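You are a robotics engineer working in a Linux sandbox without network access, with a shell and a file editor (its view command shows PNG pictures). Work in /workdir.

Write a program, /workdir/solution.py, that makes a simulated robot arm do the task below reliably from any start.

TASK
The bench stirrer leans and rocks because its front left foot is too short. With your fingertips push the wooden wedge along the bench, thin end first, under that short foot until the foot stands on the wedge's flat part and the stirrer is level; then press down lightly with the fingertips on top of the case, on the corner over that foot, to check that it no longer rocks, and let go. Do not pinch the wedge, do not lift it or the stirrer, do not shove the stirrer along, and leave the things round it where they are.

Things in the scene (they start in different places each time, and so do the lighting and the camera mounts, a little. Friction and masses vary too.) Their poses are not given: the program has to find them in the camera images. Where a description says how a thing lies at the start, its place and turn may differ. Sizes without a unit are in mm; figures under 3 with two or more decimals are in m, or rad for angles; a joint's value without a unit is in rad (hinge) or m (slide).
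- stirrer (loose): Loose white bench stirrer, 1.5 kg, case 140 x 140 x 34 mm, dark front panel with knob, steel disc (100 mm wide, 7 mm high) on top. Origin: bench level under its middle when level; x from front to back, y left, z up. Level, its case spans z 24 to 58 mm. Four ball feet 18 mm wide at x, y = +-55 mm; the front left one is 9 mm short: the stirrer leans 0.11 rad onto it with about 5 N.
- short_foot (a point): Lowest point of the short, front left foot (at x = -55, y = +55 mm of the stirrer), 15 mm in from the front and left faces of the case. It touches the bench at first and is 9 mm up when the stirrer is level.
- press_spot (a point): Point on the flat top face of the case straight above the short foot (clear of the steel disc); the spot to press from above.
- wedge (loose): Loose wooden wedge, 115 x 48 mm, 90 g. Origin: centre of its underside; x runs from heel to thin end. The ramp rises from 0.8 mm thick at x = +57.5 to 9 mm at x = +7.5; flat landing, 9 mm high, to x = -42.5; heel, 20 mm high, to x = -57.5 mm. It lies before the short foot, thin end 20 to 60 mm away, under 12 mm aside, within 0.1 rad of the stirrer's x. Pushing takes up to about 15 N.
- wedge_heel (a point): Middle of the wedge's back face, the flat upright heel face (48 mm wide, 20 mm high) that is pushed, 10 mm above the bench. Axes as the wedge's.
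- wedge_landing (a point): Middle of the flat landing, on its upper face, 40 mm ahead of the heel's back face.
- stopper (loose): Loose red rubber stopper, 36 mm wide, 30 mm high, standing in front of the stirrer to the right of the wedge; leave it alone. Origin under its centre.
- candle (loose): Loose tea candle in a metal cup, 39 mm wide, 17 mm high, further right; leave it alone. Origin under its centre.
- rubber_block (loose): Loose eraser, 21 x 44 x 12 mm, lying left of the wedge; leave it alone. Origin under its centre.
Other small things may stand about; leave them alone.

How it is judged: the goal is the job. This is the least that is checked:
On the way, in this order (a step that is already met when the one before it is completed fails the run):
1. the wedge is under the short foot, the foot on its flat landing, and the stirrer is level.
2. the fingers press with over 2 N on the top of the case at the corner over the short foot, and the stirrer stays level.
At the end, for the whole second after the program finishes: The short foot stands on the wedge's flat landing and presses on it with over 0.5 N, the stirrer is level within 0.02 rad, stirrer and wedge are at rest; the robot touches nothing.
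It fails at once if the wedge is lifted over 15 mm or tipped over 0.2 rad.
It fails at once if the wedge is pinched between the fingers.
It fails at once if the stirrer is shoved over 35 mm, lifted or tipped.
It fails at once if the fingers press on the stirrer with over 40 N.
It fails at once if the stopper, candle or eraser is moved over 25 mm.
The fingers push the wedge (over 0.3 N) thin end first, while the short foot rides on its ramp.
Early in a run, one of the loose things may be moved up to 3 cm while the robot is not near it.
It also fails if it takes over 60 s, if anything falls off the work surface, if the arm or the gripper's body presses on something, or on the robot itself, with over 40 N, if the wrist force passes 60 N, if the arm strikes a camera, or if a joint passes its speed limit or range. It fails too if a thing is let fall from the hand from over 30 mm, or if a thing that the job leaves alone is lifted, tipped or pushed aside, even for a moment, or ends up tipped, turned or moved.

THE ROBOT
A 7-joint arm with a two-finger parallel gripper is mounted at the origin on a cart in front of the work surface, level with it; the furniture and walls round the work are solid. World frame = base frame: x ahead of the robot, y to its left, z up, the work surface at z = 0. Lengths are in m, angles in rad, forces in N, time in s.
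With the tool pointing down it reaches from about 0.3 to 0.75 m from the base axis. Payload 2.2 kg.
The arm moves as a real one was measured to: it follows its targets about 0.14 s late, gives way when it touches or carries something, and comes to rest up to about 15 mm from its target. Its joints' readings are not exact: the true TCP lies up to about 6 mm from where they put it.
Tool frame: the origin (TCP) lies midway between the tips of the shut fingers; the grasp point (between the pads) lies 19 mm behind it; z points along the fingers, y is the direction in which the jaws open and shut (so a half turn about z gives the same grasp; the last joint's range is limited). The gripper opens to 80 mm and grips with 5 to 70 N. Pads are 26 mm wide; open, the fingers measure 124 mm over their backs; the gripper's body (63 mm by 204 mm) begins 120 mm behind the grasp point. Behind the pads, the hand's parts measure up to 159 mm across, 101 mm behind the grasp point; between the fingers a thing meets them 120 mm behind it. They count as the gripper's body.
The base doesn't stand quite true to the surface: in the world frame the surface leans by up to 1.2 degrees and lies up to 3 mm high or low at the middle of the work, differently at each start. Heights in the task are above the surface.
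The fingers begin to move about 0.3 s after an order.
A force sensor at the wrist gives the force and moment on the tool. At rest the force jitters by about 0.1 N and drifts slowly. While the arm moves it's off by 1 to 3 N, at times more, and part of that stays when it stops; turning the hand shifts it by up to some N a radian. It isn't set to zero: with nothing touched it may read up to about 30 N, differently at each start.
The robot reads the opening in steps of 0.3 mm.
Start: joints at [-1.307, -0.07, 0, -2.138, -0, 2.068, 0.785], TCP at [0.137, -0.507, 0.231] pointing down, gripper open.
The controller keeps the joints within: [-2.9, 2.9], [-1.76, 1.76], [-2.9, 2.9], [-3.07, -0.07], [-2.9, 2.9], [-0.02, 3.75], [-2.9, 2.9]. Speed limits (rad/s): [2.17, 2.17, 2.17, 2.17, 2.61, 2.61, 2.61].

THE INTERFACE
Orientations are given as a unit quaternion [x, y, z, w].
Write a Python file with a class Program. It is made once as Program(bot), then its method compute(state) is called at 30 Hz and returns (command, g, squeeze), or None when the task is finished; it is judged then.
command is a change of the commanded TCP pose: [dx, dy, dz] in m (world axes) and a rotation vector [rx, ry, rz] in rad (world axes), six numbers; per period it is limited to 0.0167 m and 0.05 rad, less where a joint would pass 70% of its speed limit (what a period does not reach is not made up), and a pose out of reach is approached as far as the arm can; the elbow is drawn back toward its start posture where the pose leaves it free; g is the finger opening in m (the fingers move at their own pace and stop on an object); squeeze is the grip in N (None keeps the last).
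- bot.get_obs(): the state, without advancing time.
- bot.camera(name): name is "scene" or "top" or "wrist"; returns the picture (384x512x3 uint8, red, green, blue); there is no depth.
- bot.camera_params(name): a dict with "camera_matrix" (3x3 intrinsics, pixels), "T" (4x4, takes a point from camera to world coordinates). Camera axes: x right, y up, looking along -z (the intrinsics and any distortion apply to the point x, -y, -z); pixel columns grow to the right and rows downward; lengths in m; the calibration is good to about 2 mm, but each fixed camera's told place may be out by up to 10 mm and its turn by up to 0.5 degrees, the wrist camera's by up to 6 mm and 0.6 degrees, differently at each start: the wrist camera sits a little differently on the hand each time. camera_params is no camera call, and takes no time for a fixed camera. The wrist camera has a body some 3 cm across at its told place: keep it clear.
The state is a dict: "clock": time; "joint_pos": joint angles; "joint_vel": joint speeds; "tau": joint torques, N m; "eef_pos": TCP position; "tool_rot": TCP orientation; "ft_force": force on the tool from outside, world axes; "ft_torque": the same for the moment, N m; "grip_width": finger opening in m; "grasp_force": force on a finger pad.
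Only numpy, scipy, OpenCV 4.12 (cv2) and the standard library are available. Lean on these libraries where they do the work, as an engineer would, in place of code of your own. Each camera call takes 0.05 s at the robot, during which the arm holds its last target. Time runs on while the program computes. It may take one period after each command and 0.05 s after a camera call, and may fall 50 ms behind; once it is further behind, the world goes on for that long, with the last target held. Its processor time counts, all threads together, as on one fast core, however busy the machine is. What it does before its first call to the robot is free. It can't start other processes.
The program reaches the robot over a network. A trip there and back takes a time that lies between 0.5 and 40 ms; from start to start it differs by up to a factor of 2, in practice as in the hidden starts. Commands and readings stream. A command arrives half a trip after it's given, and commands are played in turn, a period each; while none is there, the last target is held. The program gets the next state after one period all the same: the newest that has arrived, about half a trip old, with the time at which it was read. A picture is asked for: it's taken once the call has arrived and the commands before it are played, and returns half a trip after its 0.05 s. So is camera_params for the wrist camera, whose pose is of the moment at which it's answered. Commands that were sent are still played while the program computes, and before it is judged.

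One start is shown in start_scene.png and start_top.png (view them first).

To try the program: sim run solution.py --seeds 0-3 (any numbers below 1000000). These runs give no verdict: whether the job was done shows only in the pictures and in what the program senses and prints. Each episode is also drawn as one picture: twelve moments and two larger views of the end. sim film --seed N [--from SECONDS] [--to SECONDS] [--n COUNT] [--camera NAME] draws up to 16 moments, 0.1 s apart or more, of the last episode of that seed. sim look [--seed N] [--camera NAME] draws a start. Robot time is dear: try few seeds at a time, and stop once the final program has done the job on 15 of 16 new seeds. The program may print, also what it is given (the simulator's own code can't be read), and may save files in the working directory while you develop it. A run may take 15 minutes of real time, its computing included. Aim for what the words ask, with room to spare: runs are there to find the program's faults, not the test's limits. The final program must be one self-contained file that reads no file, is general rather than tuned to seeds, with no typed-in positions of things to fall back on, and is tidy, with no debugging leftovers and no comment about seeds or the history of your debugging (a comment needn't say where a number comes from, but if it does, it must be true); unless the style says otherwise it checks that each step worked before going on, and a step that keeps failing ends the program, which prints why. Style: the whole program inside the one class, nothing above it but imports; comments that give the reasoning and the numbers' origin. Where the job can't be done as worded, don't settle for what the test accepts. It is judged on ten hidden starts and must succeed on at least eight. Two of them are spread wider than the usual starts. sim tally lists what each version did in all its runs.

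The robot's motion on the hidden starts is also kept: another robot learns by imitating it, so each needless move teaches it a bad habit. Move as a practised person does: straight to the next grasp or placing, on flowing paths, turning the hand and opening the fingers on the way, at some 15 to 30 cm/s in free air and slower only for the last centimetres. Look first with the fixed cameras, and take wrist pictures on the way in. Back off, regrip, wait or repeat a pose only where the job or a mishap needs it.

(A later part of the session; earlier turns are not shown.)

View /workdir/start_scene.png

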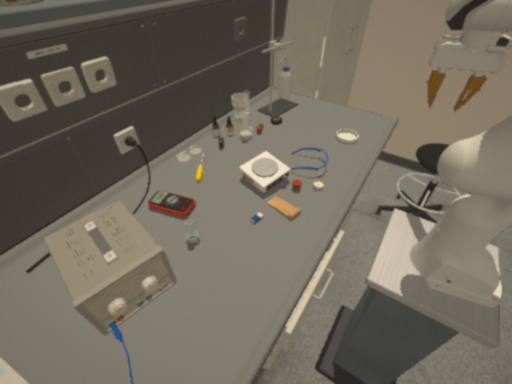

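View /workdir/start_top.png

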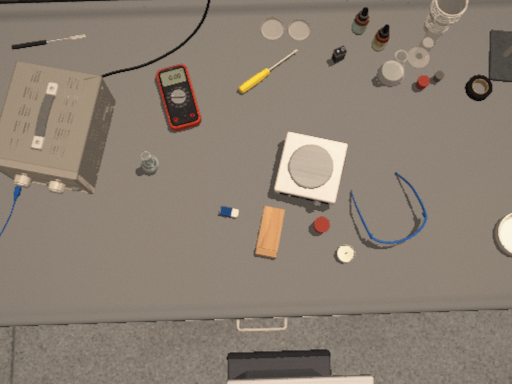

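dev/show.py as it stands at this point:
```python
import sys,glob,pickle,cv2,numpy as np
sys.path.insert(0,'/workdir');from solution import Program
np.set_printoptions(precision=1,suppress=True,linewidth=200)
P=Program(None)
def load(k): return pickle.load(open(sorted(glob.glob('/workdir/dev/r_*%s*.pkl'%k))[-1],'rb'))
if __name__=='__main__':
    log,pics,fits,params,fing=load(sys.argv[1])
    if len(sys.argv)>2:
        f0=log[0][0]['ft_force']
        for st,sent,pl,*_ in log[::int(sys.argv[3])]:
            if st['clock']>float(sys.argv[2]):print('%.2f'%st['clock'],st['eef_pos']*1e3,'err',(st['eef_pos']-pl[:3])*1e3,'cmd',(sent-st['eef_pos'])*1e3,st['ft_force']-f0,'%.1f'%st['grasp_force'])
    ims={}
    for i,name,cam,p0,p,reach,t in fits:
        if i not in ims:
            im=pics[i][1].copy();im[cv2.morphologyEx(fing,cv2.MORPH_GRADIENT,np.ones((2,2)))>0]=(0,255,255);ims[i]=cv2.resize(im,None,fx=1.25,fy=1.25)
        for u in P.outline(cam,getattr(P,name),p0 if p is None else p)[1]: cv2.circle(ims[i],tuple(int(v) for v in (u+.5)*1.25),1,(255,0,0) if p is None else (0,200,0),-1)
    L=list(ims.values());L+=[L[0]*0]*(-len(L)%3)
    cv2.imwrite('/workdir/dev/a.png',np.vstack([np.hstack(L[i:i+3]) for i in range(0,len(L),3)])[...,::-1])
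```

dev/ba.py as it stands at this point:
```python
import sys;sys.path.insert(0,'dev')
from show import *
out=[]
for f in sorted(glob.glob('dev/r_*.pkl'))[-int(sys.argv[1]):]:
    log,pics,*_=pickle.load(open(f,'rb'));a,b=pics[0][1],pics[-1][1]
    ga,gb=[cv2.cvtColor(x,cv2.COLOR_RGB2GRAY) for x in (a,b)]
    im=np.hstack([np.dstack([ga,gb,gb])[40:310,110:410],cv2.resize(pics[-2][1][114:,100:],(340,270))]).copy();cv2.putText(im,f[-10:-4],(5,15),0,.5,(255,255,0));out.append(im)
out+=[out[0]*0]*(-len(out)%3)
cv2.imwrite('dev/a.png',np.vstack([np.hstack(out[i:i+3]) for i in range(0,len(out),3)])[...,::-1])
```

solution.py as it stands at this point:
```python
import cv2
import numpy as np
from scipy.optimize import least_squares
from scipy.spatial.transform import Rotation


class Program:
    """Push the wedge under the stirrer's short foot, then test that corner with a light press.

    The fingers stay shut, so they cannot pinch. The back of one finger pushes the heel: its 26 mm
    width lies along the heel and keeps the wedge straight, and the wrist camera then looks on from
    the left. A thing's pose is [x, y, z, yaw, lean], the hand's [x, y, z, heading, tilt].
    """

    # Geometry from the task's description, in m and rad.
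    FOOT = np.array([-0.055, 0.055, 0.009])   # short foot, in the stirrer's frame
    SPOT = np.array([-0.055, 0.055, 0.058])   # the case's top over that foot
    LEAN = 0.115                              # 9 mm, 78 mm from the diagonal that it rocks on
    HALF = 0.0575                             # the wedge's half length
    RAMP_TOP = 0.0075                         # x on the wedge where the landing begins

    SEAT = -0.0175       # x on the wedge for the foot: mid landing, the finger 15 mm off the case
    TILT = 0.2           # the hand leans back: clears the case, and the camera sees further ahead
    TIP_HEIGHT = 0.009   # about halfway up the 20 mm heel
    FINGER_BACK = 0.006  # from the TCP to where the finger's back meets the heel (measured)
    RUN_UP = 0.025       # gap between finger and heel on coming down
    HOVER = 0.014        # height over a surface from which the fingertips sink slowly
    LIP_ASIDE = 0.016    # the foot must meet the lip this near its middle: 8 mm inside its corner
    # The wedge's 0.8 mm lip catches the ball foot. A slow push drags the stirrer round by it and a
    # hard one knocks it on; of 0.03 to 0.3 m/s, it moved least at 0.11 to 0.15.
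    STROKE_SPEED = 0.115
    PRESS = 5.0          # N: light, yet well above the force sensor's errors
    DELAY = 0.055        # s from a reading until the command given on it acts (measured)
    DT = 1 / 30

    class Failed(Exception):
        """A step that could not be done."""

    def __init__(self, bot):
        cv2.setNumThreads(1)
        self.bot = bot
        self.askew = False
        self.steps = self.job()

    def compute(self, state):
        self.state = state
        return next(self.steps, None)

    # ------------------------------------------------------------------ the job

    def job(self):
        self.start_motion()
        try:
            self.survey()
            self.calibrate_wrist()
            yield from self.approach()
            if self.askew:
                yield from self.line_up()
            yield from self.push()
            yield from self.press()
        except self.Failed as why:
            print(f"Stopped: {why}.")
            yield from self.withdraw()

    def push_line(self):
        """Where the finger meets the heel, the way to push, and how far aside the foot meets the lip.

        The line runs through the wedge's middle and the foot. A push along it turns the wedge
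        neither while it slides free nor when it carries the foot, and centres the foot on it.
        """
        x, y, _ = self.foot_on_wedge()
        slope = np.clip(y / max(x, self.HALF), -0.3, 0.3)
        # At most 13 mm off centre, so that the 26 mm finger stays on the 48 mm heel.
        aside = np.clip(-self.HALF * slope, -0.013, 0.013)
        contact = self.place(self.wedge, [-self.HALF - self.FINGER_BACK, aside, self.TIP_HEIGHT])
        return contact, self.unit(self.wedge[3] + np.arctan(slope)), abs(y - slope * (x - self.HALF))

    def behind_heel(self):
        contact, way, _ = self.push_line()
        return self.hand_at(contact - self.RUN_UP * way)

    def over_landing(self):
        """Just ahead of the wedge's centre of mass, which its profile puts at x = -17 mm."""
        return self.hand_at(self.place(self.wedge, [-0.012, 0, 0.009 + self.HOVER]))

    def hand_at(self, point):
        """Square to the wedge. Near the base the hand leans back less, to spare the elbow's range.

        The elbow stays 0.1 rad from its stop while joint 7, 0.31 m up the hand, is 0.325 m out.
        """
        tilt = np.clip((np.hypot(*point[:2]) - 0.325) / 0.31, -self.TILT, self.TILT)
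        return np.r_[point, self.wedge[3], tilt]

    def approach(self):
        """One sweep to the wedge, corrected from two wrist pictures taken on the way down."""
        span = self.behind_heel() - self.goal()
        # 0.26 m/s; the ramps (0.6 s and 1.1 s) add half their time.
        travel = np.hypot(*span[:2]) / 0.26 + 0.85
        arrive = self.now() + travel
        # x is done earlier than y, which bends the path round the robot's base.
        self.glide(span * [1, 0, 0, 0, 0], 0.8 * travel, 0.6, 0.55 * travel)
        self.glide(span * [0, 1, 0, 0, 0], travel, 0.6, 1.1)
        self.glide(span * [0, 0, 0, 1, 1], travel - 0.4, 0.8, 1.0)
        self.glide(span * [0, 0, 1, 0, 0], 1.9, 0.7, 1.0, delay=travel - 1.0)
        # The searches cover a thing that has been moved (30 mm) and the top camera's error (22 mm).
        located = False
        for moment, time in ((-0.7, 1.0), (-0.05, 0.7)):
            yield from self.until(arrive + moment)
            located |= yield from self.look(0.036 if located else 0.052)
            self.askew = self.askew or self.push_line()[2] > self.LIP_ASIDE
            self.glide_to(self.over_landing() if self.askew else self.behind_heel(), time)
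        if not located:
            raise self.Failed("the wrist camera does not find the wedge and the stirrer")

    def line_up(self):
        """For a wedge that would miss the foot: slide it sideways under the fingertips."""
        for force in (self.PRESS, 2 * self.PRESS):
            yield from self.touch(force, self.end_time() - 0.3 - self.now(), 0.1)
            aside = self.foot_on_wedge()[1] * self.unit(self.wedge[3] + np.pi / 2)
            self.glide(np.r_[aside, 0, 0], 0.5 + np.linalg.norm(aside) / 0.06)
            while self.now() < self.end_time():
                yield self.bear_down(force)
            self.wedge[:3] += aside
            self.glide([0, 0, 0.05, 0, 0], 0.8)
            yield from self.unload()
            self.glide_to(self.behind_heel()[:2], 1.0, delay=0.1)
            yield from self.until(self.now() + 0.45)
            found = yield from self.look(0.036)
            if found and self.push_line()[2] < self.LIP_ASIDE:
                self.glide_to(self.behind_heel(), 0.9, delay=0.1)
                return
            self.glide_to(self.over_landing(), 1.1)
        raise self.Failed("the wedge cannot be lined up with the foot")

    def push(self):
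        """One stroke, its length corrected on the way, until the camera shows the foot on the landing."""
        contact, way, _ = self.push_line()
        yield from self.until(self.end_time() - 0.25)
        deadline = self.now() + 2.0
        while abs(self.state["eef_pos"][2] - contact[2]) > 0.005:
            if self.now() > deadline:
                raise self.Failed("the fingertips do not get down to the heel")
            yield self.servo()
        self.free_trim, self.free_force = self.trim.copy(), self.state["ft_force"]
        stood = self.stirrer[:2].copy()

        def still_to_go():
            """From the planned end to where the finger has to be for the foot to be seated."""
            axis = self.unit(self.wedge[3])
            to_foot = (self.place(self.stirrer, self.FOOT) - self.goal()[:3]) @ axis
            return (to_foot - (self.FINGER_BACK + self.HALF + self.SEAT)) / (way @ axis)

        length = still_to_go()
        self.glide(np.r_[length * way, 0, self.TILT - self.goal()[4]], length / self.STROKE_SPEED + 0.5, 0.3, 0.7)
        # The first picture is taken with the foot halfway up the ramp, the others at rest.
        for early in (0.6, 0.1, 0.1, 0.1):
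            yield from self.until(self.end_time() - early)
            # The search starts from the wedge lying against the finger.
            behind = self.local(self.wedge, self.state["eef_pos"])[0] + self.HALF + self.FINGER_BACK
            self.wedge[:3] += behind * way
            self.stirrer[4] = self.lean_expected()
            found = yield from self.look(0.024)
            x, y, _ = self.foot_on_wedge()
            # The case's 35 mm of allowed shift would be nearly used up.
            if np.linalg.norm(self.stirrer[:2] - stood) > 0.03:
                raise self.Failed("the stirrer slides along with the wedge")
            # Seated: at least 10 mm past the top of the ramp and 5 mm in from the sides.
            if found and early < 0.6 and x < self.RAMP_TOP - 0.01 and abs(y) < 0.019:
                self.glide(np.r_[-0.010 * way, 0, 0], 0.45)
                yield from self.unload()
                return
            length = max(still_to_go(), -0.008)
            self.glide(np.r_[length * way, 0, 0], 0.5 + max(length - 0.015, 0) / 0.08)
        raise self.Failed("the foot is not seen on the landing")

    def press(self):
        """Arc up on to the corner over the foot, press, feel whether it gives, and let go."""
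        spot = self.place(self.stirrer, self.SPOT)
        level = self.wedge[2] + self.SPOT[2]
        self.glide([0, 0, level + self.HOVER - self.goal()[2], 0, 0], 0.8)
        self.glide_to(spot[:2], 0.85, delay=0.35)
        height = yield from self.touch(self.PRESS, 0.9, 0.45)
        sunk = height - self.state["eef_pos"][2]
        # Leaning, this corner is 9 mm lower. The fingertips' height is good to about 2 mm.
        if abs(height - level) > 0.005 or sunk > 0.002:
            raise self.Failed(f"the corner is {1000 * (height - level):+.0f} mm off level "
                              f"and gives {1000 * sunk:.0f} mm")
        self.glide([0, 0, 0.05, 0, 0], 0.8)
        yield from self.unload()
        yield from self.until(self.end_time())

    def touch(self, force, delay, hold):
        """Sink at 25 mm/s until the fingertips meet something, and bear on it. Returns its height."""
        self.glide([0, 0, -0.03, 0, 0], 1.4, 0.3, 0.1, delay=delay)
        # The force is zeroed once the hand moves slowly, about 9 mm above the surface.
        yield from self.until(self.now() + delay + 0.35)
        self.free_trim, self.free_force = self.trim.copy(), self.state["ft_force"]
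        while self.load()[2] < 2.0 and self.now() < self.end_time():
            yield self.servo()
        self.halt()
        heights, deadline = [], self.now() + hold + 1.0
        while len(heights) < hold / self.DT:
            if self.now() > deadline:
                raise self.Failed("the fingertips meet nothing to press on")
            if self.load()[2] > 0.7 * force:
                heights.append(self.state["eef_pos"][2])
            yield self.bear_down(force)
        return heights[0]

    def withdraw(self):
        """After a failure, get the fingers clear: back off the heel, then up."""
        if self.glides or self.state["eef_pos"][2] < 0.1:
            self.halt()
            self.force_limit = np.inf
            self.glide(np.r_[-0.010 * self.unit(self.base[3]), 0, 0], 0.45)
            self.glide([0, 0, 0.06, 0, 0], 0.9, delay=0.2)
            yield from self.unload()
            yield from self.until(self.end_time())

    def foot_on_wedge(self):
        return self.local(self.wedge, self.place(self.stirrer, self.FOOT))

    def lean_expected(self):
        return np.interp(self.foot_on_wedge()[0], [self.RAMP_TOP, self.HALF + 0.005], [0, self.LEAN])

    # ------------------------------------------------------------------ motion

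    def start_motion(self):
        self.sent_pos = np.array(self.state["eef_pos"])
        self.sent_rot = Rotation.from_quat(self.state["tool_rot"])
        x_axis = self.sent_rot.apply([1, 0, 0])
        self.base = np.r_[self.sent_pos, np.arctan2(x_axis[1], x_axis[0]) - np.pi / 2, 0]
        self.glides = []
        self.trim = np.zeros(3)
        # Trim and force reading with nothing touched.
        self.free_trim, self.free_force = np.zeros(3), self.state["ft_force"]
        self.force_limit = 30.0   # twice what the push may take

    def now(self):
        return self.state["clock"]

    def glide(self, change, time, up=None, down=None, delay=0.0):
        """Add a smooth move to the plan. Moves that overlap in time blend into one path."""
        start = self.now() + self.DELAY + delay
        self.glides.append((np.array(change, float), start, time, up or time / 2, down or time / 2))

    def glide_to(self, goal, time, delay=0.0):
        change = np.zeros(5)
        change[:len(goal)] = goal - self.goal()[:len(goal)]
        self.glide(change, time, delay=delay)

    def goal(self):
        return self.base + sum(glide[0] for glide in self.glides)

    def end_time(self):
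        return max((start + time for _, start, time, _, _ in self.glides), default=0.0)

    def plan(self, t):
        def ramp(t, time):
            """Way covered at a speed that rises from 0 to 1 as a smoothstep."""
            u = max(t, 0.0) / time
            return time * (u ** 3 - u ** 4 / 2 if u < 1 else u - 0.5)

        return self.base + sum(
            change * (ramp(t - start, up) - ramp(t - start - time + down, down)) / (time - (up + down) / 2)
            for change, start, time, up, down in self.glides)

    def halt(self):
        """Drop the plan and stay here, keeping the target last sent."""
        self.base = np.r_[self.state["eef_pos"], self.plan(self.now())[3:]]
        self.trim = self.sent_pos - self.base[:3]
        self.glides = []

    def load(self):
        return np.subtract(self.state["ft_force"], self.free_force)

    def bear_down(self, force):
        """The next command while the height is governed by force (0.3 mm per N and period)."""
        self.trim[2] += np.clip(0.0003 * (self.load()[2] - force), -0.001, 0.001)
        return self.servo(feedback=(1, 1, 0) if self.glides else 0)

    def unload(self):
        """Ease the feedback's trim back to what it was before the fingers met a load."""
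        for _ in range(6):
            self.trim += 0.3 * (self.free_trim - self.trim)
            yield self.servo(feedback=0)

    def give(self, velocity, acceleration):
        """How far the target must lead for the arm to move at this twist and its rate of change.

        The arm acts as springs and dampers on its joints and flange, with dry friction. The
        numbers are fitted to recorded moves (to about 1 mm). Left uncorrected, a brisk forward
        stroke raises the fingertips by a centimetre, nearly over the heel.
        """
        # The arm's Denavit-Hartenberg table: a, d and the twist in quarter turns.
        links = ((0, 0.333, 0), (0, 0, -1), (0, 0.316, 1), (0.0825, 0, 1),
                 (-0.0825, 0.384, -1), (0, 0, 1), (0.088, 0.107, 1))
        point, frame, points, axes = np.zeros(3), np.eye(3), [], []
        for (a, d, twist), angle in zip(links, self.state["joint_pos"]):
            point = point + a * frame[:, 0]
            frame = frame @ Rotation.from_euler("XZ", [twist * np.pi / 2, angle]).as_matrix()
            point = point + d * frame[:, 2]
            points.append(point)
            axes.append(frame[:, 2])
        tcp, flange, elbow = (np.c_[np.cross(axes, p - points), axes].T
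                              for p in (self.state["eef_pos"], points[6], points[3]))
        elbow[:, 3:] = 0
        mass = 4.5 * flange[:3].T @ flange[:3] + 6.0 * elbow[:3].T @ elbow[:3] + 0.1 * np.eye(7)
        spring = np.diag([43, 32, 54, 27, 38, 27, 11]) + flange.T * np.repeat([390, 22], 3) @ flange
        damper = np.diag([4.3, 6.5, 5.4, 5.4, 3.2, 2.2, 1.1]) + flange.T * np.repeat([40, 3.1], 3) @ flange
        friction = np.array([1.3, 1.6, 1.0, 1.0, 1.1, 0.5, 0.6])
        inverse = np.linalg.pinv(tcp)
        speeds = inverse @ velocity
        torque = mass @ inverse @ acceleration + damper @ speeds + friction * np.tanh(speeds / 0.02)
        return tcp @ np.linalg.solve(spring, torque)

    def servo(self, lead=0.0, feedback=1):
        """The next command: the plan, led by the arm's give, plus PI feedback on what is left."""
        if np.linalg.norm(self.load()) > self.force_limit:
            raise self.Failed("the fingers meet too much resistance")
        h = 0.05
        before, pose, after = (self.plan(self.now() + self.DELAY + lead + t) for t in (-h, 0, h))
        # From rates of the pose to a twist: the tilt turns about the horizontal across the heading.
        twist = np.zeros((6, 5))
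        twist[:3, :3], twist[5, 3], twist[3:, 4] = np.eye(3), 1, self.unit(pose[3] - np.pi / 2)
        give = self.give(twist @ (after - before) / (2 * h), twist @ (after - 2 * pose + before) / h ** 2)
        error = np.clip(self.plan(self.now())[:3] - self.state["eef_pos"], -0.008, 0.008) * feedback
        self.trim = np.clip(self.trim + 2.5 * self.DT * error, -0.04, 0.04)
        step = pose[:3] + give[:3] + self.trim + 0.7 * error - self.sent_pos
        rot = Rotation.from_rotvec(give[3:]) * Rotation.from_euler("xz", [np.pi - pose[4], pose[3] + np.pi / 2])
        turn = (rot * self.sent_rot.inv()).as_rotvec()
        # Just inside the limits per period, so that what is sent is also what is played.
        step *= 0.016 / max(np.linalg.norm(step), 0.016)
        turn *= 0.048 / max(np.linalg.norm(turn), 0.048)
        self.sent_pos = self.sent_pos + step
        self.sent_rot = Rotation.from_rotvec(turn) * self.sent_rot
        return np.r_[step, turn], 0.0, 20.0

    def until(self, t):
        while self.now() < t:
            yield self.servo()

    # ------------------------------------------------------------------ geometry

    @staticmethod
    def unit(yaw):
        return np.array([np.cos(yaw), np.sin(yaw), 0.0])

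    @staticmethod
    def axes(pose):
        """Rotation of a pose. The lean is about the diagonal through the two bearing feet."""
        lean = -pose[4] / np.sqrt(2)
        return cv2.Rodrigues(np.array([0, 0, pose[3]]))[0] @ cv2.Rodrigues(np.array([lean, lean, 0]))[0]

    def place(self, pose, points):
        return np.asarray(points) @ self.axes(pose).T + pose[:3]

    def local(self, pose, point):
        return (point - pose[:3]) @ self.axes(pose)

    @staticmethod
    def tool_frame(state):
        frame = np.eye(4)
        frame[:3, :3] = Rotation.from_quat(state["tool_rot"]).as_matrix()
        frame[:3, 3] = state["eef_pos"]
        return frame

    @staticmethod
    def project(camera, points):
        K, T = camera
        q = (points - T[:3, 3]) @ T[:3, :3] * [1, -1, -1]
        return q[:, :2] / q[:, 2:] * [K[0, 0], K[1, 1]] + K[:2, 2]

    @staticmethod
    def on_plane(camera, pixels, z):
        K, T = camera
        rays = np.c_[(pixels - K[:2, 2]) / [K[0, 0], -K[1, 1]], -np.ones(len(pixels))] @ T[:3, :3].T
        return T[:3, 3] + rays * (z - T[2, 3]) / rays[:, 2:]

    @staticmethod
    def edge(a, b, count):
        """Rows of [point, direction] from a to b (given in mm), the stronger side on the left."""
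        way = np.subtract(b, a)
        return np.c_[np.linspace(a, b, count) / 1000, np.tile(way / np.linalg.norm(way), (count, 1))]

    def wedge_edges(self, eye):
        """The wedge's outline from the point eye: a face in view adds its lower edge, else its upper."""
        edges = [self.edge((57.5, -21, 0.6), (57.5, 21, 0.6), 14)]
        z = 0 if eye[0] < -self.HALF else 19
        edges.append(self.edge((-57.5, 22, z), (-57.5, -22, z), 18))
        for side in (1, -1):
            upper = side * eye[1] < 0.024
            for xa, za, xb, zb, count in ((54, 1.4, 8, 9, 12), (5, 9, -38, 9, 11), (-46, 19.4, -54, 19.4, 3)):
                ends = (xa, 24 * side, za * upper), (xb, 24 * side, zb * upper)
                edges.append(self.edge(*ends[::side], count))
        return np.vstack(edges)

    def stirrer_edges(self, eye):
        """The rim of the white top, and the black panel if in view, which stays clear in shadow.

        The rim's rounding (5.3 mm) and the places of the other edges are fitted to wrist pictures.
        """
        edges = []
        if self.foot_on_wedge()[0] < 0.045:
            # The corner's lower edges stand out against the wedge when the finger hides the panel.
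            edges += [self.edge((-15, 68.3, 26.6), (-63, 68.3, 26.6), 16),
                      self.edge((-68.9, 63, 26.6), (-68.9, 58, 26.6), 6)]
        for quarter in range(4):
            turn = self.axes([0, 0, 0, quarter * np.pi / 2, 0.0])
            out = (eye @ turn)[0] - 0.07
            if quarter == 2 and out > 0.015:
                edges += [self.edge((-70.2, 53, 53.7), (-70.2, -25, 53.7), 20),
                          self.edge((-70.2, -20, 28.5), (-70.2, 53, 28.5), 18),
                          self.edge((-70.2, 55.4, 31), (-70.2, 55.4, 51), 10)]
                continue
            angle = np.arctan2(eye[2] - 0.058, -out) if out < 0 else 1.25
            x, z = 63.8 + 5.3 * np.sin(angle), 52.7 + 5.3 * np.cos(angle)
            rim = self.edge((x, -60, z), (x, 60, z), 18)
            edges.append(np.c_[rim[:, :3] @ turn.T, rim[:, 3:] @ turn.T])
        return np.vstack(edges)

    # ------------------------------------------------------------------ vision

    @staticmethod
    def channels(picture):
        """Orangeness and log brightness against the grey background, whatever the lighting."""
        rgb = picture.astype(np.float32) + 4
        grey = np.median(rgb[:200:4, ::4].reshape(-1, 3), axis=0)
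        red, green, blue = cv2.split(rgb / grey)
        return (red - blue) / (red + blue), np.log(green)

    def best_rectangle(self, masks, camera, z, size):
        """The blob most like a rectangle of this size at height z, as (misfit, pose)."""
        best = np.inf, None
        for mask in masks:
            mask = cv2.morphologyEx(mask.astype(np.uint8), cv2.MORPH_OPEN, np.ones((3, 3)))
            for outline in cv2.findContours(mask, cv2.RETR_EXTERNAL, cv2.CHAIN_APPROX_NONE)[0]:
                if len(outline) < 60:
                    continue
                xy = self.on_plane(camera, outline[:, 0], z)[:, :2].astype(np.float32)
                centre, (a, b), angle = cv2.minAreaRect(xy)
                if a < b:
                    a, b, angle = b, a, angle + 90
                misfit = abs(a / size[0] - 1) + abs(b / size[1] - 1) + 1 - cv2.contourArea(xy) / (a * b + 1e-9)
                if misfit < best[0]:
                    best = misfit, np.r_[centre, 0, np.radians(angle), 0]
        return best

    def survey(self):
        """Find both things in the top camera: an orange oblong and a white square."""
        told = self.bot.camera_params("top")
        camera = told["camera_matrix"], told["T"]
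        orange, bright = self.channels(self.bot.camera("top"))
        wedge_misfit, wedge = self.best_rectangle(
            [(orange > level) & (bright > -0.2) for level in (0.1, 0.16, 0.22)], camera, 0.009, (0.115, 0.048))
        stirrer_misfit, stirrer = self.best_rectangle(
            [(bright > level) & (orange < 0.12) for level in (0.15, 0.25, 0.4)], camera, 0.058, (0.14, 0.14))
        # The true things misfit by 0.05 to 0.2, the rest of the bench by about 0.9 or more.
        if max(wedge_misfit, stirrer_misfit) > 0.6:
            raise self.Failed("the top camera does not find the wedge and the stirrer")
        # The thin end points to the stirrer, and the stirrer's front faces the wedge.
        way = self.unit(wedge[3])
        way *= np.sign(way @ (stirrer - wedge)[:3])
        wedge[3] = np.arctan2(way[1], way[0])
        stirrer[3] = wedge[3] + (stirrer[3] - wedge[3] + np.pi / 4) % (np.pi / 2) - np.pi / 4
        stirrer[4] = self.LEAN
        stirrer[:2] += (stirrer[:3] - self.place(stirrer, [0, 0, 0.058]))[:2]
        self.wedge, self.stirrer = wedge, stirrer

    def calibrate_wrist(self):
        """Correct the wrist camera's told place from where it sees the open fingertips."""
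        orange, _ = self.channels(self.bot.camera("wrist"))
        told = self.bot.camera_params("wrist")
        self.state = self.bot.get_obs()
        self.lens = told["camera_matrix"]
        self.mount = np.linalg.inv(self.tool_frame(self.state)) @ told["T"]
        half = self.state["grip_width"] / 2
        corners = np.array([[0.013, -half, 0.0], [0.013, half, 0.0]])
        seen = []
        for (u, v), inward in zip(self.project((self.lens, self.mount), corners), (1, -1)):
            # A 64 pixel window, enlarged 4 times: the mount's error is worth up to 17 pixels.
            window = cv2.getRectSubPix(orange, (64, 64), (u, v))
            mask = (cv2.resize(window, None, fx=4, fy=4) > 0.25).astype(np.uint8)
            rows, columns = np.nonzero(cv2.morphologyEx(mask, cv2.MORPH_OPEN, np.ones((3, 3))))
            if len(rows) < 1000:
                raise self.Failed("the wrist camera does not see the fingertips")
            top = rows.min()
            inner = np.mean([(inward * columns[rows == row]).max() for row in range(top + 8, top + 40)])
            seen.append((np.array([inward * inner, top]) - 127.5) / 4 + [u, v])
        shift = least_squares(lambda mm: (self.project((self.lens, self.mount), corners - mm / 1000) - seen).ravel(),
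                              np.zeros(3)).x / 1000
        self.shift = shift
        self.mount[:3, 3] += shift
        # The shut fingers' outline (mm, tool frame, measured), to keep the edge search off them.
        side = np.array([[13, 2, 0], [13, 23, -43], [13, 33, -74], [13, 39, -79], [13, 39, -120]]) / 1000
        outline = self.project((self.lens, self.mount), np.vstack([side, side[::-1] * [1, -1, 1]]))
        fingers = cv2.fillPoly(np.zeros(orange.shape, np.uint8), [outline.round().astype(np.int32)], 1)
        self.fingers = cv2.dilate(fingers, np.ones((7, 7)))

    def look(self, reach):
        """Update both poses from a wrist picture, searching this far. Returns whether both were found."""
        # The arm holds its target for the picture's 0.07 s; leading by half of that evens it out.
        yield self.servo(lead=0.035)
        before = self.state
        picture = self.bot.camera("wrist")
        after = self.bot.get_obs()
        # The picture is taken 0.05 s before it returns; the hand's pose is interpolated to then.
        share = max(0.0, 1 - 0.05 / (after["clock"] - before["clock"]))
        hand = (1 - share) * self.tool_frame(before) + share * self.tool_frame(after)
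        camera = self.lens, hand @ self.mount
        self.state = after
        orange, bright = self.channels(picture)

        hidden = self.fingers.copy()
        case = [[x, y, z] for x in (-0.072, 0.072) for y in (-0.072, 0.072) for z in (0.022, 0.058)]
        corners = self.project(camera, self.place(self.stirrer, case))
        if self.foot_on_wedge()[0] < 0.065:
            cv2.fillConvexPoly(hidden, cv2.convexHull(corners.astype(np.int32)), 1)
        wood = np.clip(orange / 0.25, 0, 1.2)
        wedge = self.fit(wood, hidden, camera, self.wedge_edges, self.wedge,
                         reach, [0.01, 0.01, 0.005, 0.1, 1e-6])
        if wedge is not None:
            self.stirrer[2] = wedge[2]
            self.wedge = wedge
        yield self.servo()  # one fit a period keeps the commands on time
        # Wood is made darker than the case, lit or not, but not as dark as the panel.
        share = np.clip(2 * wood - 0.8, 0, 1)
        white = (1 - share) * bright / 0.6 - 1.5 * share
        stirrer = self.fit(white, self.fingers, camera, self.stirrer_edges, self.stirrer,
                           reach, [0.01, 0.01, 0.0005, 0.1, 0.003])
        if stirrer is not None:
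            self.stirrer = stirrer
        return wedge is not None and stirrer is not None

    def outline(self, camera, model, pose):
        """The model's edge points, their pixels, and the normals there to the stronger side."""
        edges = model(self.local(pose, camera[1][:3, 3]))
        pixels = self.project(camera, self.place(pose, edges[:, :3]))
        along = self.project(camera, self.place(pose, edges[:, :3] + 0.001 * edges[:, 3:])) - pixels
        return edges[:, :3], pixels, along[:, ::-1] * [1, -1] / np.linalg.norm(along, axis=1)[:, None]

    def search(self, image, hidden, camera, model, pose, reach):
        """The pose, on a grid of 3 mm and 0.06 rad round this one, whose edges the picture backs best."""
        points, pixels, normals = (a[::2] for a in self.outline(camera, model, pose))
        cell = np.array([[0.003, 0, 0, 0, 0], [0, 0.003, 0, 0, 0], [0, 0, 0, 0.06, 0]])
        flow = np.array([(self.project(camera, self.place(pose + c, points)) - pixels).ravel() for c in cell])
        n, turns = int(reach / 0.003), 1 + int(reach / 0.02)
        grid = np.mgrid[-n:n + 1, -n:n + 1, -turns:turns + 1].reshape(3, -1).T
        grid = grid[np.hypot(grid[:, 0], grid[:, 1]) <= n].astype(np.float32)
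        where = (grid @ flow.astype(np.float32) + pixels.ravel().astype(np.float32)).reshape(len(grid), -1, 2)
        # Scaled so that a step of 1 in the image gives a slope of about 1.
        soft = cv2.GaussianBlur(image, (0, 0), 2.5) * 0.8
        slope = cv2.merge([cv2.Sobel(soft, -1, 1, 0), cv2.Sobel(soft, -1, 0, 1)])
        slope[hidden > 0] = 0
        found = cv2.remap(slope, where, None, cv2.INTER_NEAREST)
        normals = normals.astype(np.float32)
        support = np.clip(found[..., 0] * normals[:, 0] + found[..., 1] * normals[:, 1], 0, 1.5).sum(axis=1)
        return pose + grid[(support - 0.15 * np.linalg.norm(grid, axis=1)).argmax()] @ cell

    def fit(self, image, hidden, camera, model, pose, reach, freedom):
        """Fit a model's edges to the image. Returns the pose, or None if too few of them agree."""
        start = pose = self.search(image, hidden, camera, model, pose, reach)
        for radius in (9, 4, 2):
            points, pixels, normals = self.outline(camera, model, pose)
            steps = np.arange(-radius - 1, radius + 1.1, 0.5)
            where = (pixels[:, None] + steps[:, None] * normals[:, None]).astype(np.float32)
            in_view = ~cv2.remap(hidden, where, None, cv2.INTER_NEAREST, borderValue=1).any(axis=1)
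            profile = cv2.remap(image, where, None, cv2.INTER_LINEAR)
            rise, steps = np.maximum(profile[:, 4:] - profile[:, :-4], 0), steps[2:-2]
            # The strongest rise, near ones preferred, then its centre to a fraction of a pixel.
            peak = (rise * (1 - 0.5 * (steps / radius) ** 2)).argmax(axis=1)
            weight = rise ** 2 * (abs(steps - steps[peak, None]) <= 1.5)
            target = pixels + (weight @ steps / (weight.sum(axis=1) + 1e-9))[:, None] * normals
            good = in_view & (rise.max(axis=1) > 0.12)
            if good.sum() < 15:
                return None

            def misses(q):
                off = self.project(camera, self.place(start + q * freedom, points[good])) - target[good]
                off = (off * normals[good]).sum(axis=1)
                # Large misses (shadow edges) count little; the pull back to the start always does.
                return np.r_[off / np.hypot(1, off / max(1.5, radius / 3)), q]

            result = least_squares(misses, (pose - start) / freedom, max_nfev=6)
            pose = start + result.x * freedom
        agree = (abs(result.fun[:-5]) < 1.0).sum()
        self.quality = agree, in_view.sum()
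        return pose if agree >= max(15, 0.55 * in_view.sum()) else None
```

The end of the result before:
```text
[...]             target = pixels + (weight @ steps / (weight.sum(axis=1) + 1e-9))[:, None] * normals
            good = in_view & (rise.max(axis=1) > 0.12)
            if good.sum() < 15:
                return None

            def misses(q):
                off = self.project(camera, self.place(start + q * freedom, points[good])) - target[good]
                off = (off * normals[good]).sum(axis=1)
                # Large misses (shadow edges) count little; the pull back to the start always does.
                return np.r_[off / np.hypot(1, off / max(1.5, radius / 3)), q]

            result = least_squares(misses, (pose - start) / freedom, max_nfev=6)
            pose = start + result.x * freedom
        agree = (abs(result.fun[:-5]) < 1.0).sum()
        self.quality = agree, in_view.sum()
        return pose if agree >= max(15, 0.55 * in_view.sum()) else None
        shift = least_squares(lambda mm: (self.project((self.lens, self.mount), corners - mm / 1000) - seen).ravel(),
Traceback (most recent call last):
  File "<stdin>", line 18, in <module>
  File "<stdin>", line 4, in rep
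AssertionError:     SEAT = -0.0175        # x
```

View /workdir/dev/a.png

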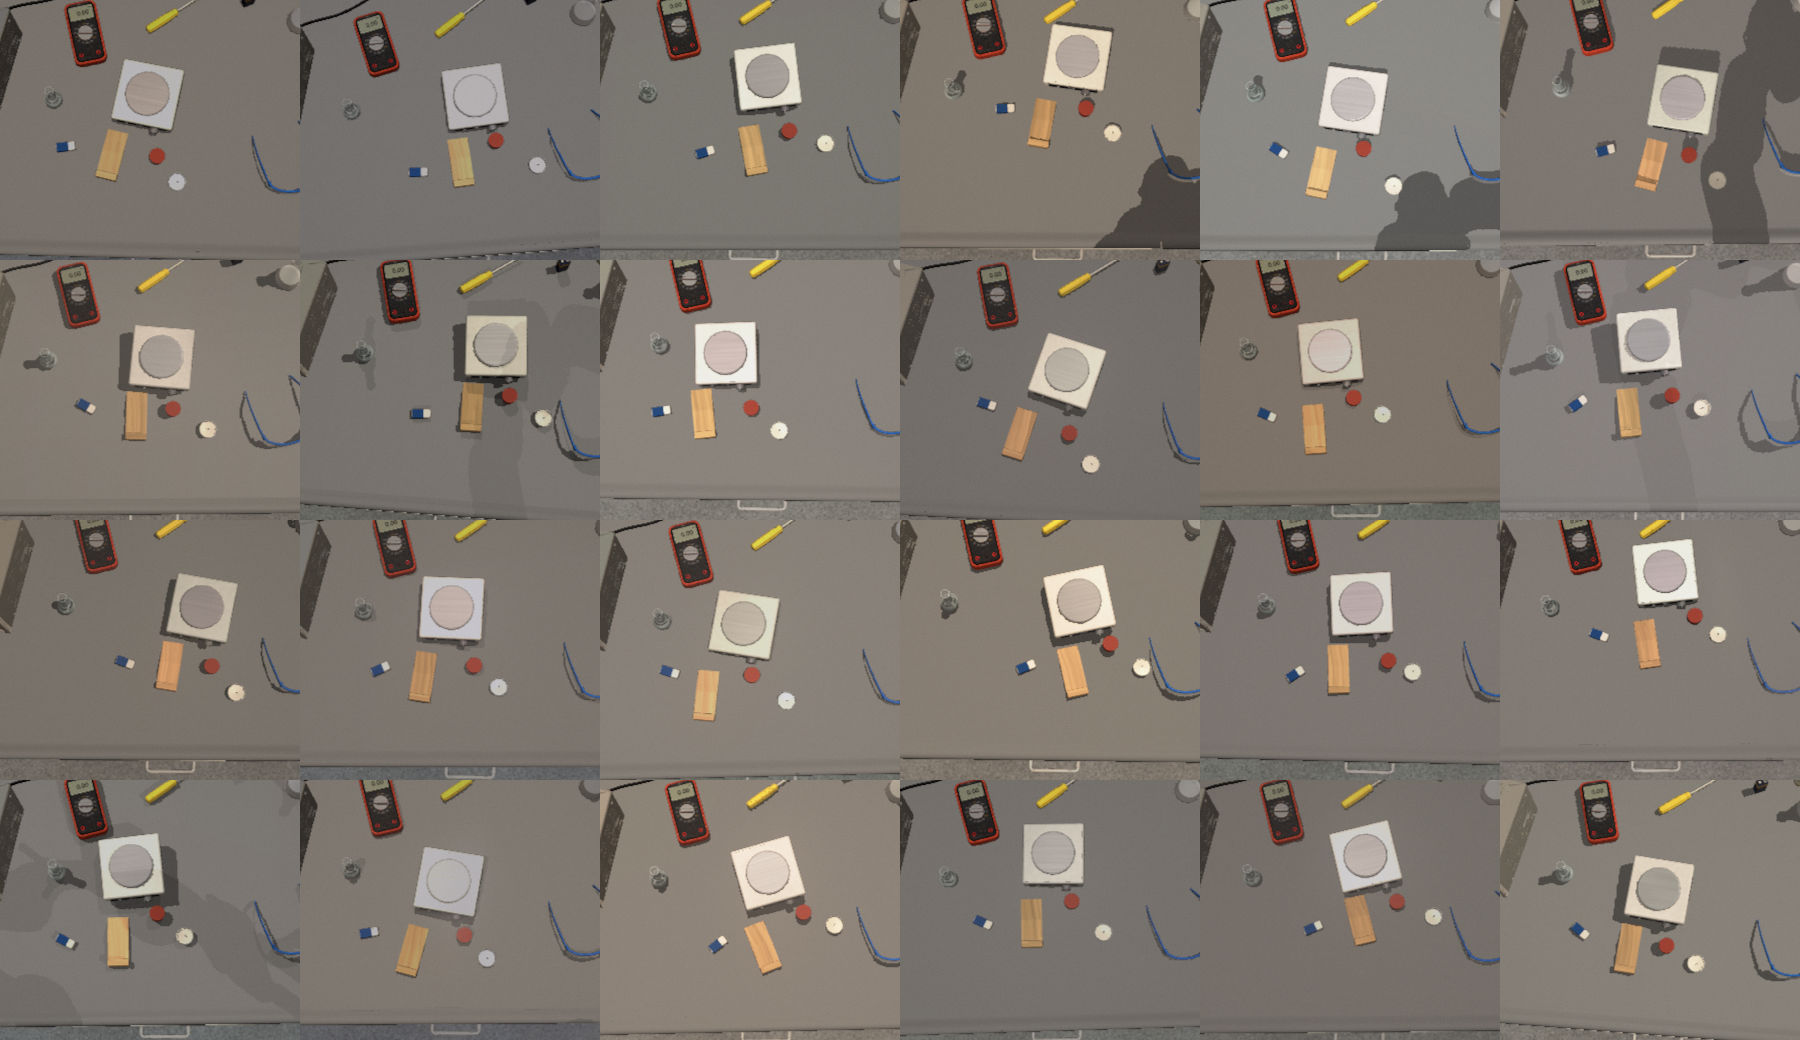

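```bash
cd /workdir; cp solution.py dev/old.py; python3 - <<'E'
s=open('/workdir/solution.py').read()
def rep(a,b):
    global s
    assert a in s,a
    s=s.replace(a,b)
rep("        self.quality = agree, in_view.sum()\n","")
rep("self.askew = self.askew or self.push_line()[2] > self.LIP_ASIDE","self.askew |= located and self.push_line()[2] > self.LIP_ASIDE")
rep("        self.glide([0, 0, 0.05, 0, 0], 0.8)\n        yield from self.unload()\n        yield from self.until(self.end_time())\n\n    def touch",
'''        x, y, _ = 1000 * self.foot_on_wedge()
        print(f"Done: the foot stands at ({x:.0f}, {y:.0f}) mm on the wedge. Under {self.load()[2]:.1f} N "
              f"the corner is {1000 * (height - level):+.1f} mm off level and gives {1000 * sunk:.1f} mm.")
        self.glide([0, 0, 0.05, 0, 0], 0.8)
        yield from self.unload()
        yield from self.until(self.end_time())

    def touch''')
rep('''        return np.interp(self.foot_on_wedge()[0], [self.RAMP_TOP, self.HALF + 0.005], [0, self.LEAN])''','''        """The stirrer's lean for the foot's place on the ramp; the ball meets the lip 4 mm early."""
        return np.interp(self.foot_on_wedge()[0], [self.RAMP_TOP, self.HALF + 0.004], [0, self.LEAN])''')
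rep('''        """Fit a model's edges to the image. Returns the pose, or None if too few of them agree."""''','''        """Fit a model's edges to the image. Returns the pose, or None if too few of them agree.

        freedom is how far each of the pose's numbers may stray for the cost of a one-pixel miss.
        """''')
rep('''        hidden = self.fingers.copy()
        case = [[x, y, z] for x in (-0.072, 0.072) for y in (-0.072, 0.072) for z in (0.022, 0.058)]
        corners = self.project(camera, self.place(self.stirrer, case))
        if self.foot_on_wedge()[0] < 0.065:
''','''        hidden = self.fingers.copy()
        if self.foot_on_wedge()[0] < 0.065:  # the case covers part of the wedge
            case = [[x, y, z] for x in (-0.072, 0.072) for y in (-0.072, 0.072) for z in (0.022, 0.058)]
            corners = self.project(camera, self.place(self.stirrer, case))
''')
rep("            self.stirrer[2] = wedge[2]\n","            self.stirrer[2] = wedge[2]  # the wedge's apparent size gives the bench's height\n")
rep('''        """The next command: the plan, led by the arm's give, plus PI feedback on what is left."""''','''        """The next command: the plan, led by the arm's give, plus PI feedback on what is left.

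        feedback weighs the x, y and z errors; they are capped so that a load is taken up gently.
        """''')
rep("The elbow stays 0.1 rad from its stop while joint 7, 0.31 m up the hand, is 0.325 m out.","The elbow stays some 0.1 rad off its stop while the wrist, 0.31 m up the hand, is 0.325 m out.")
rep("        self.askew = False\n","        self.askew = False   # whether the wedge lies too far aside to be pushed straight in\n")
a=s.index('    @staticmethod\n    def channels');b=s.index("        # The shut fingers' outline")
s=s[:a]+'''    @staticmethod
    def channels(picture):
        """Two images, of how wooden and how white things look, in which a clear edge is a step of 1.

        Both are ratios to the grey background, so edges keep their strength in tinted light and shadow.
        """
        rgb = picture.astype(np.float32) + 4
        grey = np.median(rgb[:200:4, ::4].reshape(-1, 3), axis=0)
        red, green, blue = cv2.split(rgb / grey)
        wood = np.clip((red - blue) / (red + blue) / 0.25, 0, 1.2)
        # Wood is made darker than the case, lit or not, but not as dark as the black panel.
        share = np.clip(2 * wood - 0.8, 0, 1)
        return wood, (1 - share) * np.log(green) / 0.6 - 1.5 * share

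    def survey(self):
        """In the top camera, find the wedge by colour and size, and the stirrer by its edges."""
        told = self.bot.camera_params("top")
        camera = told["camera_matrix"], told["T"]
        wood, white = self.channels(self.bot.camera("top"))
        # The wedge misses the 115 x 48 mm oblong by under 0.4, other things by about 0.9 or more.
        best, wedge = 0.6, None
        for level in (0.4, 0.65, 0.9):
            mask = cv2.morphologyEx((wood > level).astype(np.uint8), cv2.MORPH_OPEN, np.ones((3, 3)))
            for outline in cv2.findContours(mask, cv2.RETR_EXTERNAL, cv2.CHAIN_APPROX_SIMPLE)[0]:
                xy = self.on_plane(camera, outline[:, 0], 0.009)[:, :2].astype(np.float32)
                centre, (a, b), angle = cv2.minAreaRect(xy)
                if a < b:
                    a, b, angle = b, a, angle + 90
                miss = abs(a / 0.115 - 1) + abs(b / 0.048 - 1) + 1 - cv2.contourArea(xy) / (a * b + 1e-9)
                if miss < best:
                    best, wedge = miss, np.r_[centre, 0, np.radians(angle), 0]
        if wedge is None:
            raise self.Failed("the top camera does not find the wedge")
        # The short foot is 20 to 60 mm before the thin end. Search 60 mm round there at each end,
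        # first at the one further from the robot.
        way = self.unit(wedge[3]) * np.sign(self.unit(wedge[3]) @ wedge[:3])
        for x, y, _ in (way, -way):
            wedge[3] = np.arctan2(y, x)
            self.wedge = wedge
            self.stirrer = np.r_[self.place(wedge, [self.HALF + 0.04, 0, 0.009] - self.FOOT), wedge[3], self.LEAN]
            self.stirrer = self.fit(white, np.zeros(white.shape, np.uint8), camera, self.stirrer_edges,
                                    self.stirrer, 0.06, self.STIRRER_FREEDOM)
            if self.stirrer is not None:
                return
        raise self.Failed("the top camera does not find the stirrer")

    def calibrate_wrist(self):
        """Correct the wrist camera's told place from where it sees the open fingertips."""
        wood, _ = self.channels(self.bot.camera("wrist"))
        told = self.bot.camera_params("wrist")
        self.state = self.bot.get_obs()
        self.lens = told["camera_matrix"]
        self.mount = np.linalg.inv(self.tool_frame(self.state)) @ told["T"]
        camera = self.lens, self.mount
        half = self.state["grip_width"] / 2
        corners = np.array([[0.013, -half, 0.0], [0.013, half, 0.0]])
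        seen = []
        for (u, v), inward in zip(self.project(camera, corners), (1, -1)):
            # A 64 pixel window, enlarged 4 times: the mount's error is worth up to 17 pixels.
            window = cv2.resize(cv2.getRectSubPix(wood, (64, 64), (u, v)), None, fx=4, fy=4)
            # The orange fingers are more strongly coloured than wood.
            rows, columns = np.nonzero(cv2.morphologyEx(np.uint8(window > 0.8), cv2.MORPH_OPEN, np.ones((3, 3))))
            if len(rows) > 1000:
                top = rows.min()
                inner = inward * (inward * columns[rows < top + 28]).max()
                seen.append((np.array([inner, top]) - 127.5) / 4 + [u, v])
        if len(seen) == 2:
            shift = least_squares(lambda mm: (self.project(camera, corners - mm / 1000) - seen).ravel(),
                                  np.zeros(3)).x / 1000
            if np.linalg.norm(shift) < 0.012:  # twice the stated error; more is a misreading
                self.mount[:3, 3] += shift
'''+s[b:]
rep("outline = self.project((self.lens, self.mount), np.vstack","outline = self.project(camera, np.vstack")
rep("np.zeros(orange.shape, np.uint8), [outline","np.zeros(wood.shape, np.uint8), [outline")
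rep("        orange, bright = self.channels(picture)\n","        wood, white = self.channels(picture)\n")
rep("        wood = np.clip(orange / 0.25, 0, 1.2)\n","")
rep('''self.wedge_edges, self.wedge,
                         reach, [0.01, 0.01, 0.005, 0.1, 1e-6])''',"self.wedge_edges, self.wedge, reach, self.WEDGE_FREEDOM)")
rep('''        # Wood is made darker than the case, lit or not, but not as dark as the panel.
        share = np.clip(2 * wood - 0.8, 0, 1)
        white = (1 - share) * bright / 0.6 - 1.5 * share
''','')
rep('''self.stirrer_edges, self.stirrer,
                           reach, [0.01, 0.01, 0.0005, 0.1, 0.003])''',"self.stirrer_edges, self.stirrer, reach, self.STIRRER_FREEDOM)")
rep("    DT = 1 / 30\n","""    DT = 1 / 30
    # In the edge fits the wedge lies flat; the stirrer's height and lean follow from the wedge.
    WEDGE_FREEDOM = np.array([0.01, 0.01, 0.005, 0.1, 1e-6])
    STIRRER_FREEDOM = np.array([0.01, 0.01, 0.0005, 0.1, 0.003])
""")
open('/workdir/solution.py','w').write(s)
E
cat > dev/t3.py <<'E'
import sys,time;sys.path.insert(0,'dev')
from show import *
from old import Program as Old
rng=np.random.default_rng(0)
log,pics,fits,params,fing=load('')
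class B:
    def camera_params(s,n):return params[n]
    def camera(s,n):return im
    def get_obs(s):return log[0][0]
for f in open('dev/looks.txt').read().split()+['pics/look_%d.png'%i for i in range(2,8)]+['start_top.png']:
    im0=im=cv2.imread(f)[...,::-1].copy();o=Old(B());o.survey();p=Program(B());t=time.process_time();p.survey();t=time.process_time()-t
    bad=0;c=P.project((params['top']['camera_matrix'],params['top']['T']),p.place(p.stirrer,[P.FOOT]))[0]
    for k in range(10):
        m=np.zeros(im.shape[:2],np.float32);a=rng.uniform(0,3.14);q=c+rng.uniform(-50,50,2);d=np.array([np.cos(a),np.sin(a)])*300
        cv2.line(m,tuple((q-d).astype(int)),tuple((q+d).astype(int)),1,int(rng.uniform(30,90)));m=cv2.GaussianBlur(m,(0,0),.7)
        im=(im0*(1-m[...,None]*[.47,.45,.44])).astype(np.uint8);r=Program(B())
        try: r.survey();bad+=np.linalg.norm(r.foot_on_wedge()-p.foot_on_wedge())>.008
        except r.Failed as e: bad+=100
    print((p.wedge-o.wedge)*1e3,(p.stirrer-o.stirrer)*1e3,'%.0fms'%(t*1e3),bad)
seen=set()
for f in sorted(glob.glob('dev/r_*.pkl')):
    log,pics,fits,params,fing=pickle.load(open(f,'rb'));k=params['top']['T'][0,3]
    if k in seen: continue
    seen.add(k);im=pics[1][1];o=Old(B());o.calibrate_wrist();p=Program(B());p.calibrate_wrist();print(o.shift*1e3,(p.mount-o.mount)[:3,3]*1e3)
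E
OMP_NUM_THREADS=1 python3 dev/t3.py; awk 'length>116' solution.py
```

```text
[-0.5  0.1  0.  -0.   0. ] [ -0.7   1.    0.1 -13.5  -0.7] 31ms 0
[-0.5 -0.1  0.  -0.   0. ] [-1.7  0.7 -0.1 -1.5 -0.5] 22ms 0
[-0.3 -0.1  0.   0.   0. ] [-0.9  1.1  0.2 -8.1 -0.3] 21ms 0
[ 0.1 -0.3  0.  -4.9  0. ] [  0.    0.6   0.1 -15.   -0.4] 20ms 0
[-0.1  0.   0.   2.8  0. ] [-0.4  0.9  0.1 -3.9 -0.7] 20ms 0
[0. 0. 0. 0. 0.] [ 0.3  0.9  0.2 -3.1 -0.5] 21ms 0
[-1.1 -0.   0.   0.   0. ] [ -1.4   1.9  -0.  -12.5  -0.6] 22ms 0
[-1.2  0.5  0.   0.8  0. ] [ -1.5   1.4   0.  -25.7  -0.6] 21ms 0
[ 0.  -0.1  0.   0.   0. ] [-0.5  1.   0.1  3.8 -0.8] 22ms 0
[-0.4  0.   0.  -2.2  0. ] [-0.6  1.1  0.1 -4.1 -0.6] 23ms 0
[-1.  -0.1  0.   0.9  0. ] [-1.1  1.4  0.  -8.7 -0.6] 23ms 0
[-0.6 -0.1  0.   0.   0. ] [ -0.7   0.7   0.1 -11.2  -0.7] 26ms 0
[-0.4  0.1  0.   0.   0. ] [-0.5  1.8 -0.  -7.1 -0.6] 23ms 0
[-0.8  0.1  0.   0.   0. ] [-0.8  1.3  0.2 -7.1 -0.5] 24ms 0
[0.  0.2 0.  1.  0. ] [-0.7  1.2  0.1 -7.  -0.7] 23ms 0
[-0.6 -0.1  0.   1.8  0. ] [-1.4  0.9  0.2 -7.2  0.1] 22ms 0
[-0.3  0.9  0.  25.6  0. ] [ -0.8   1.4   0.  -11.2  -0.6] 23ms 0
[-1.1 -0.3  0.  -2.9  0. ] [-0.6  1.   0.1 -8.8 -0.2] 22ms 0
[-1.1 -0.   0.  -0.   0. ] [ -1.2   0.7   0.1 -10.5  -0.7] 23ms 0
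[-0.6  0.1  0.   0.   0. ] [-0.2  0.7  0.1 -7.9 -0.7] 23ms 0
[-0.3 -0.1  0.  -0.   0. ] [ -0.4   0.7  -0.  -10.7  -0.5] 21ms 0
[ 0.  0.  0. -0.  0.] [ -1.8   1.1  -0.  -13.7  -0.5] 25ms 0
[-1.1 -0.3  0.   0.   0. ] [-0.3  0.4 -0.  -5.3 -0.6] 19ms 0
[-0.8  0.1  0.  -4.1  0. ] [ -1.4   2.    0.  -10.9  -0.6] 20ms 0
[ 0.  0.  0. -0.  0.] [-0.4  0.3  0.1 -0.3 -0.2] 22ms 0
[-0.9  0.5  0.   7.1  0. ] [ -1.    1.2   0.2 -13.7  -0.4] 21ms 0
[-0.7  0.1  0.   0.   0. ] [ -1.2   1.5   0.  -15.6  -0.7] 22ms 0
[-0.6  0.2  0.   2.5  0. ] [ -0.5   1.2   0.  -14.2  -0.6] 21ms 0
[-1.   0.   0.  -3.9  0. ] [-1.6  1.6  0.2 -5.8 -0.5] 22ms 0
[ -0.9  -0.6   0.  -11.9   0. ] [ -1.1   0.9   0.  -10.   -0.6] 21ms 0
[-0.8  0.4  0.  11.4  0. ] [ -0.4   1.8   0.2 -11.5  -0.4] 22ms 0
[ 3.1 -1.2  2.7] [0.  0.  0.2]
[2.3 4.2 2.2] [ 0.2  0.  -0.7]
[ 3.8 -1.   0.7] [ 0.  -0.1 -0.1]
[-0.7  0.2  4.3] [ 0.1 -0.  -0.1]
[ 0.1 -1.6  5.3] [0.1 0.  0. ]
[-1.4  0.  -3.5] [ 0.2  0.1 -0.7]
[0.3 1.7 1.9] [ 0.1 -0.  -0. ]
[-4.6 -1.6 -1.8] [ 0.1 -0.  -0.3]
[1.4 1.8 1.4] [ 0.2  0.1 -0.4]
[-0.7 -2.5  3.9] [ 0.1 -0.  -0.8]
        stirrer = self.fit(white, self.fingers, camera, self.stirrer_edges, self.stirrer, reach, self.STIRRER_FREEDOM)
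```

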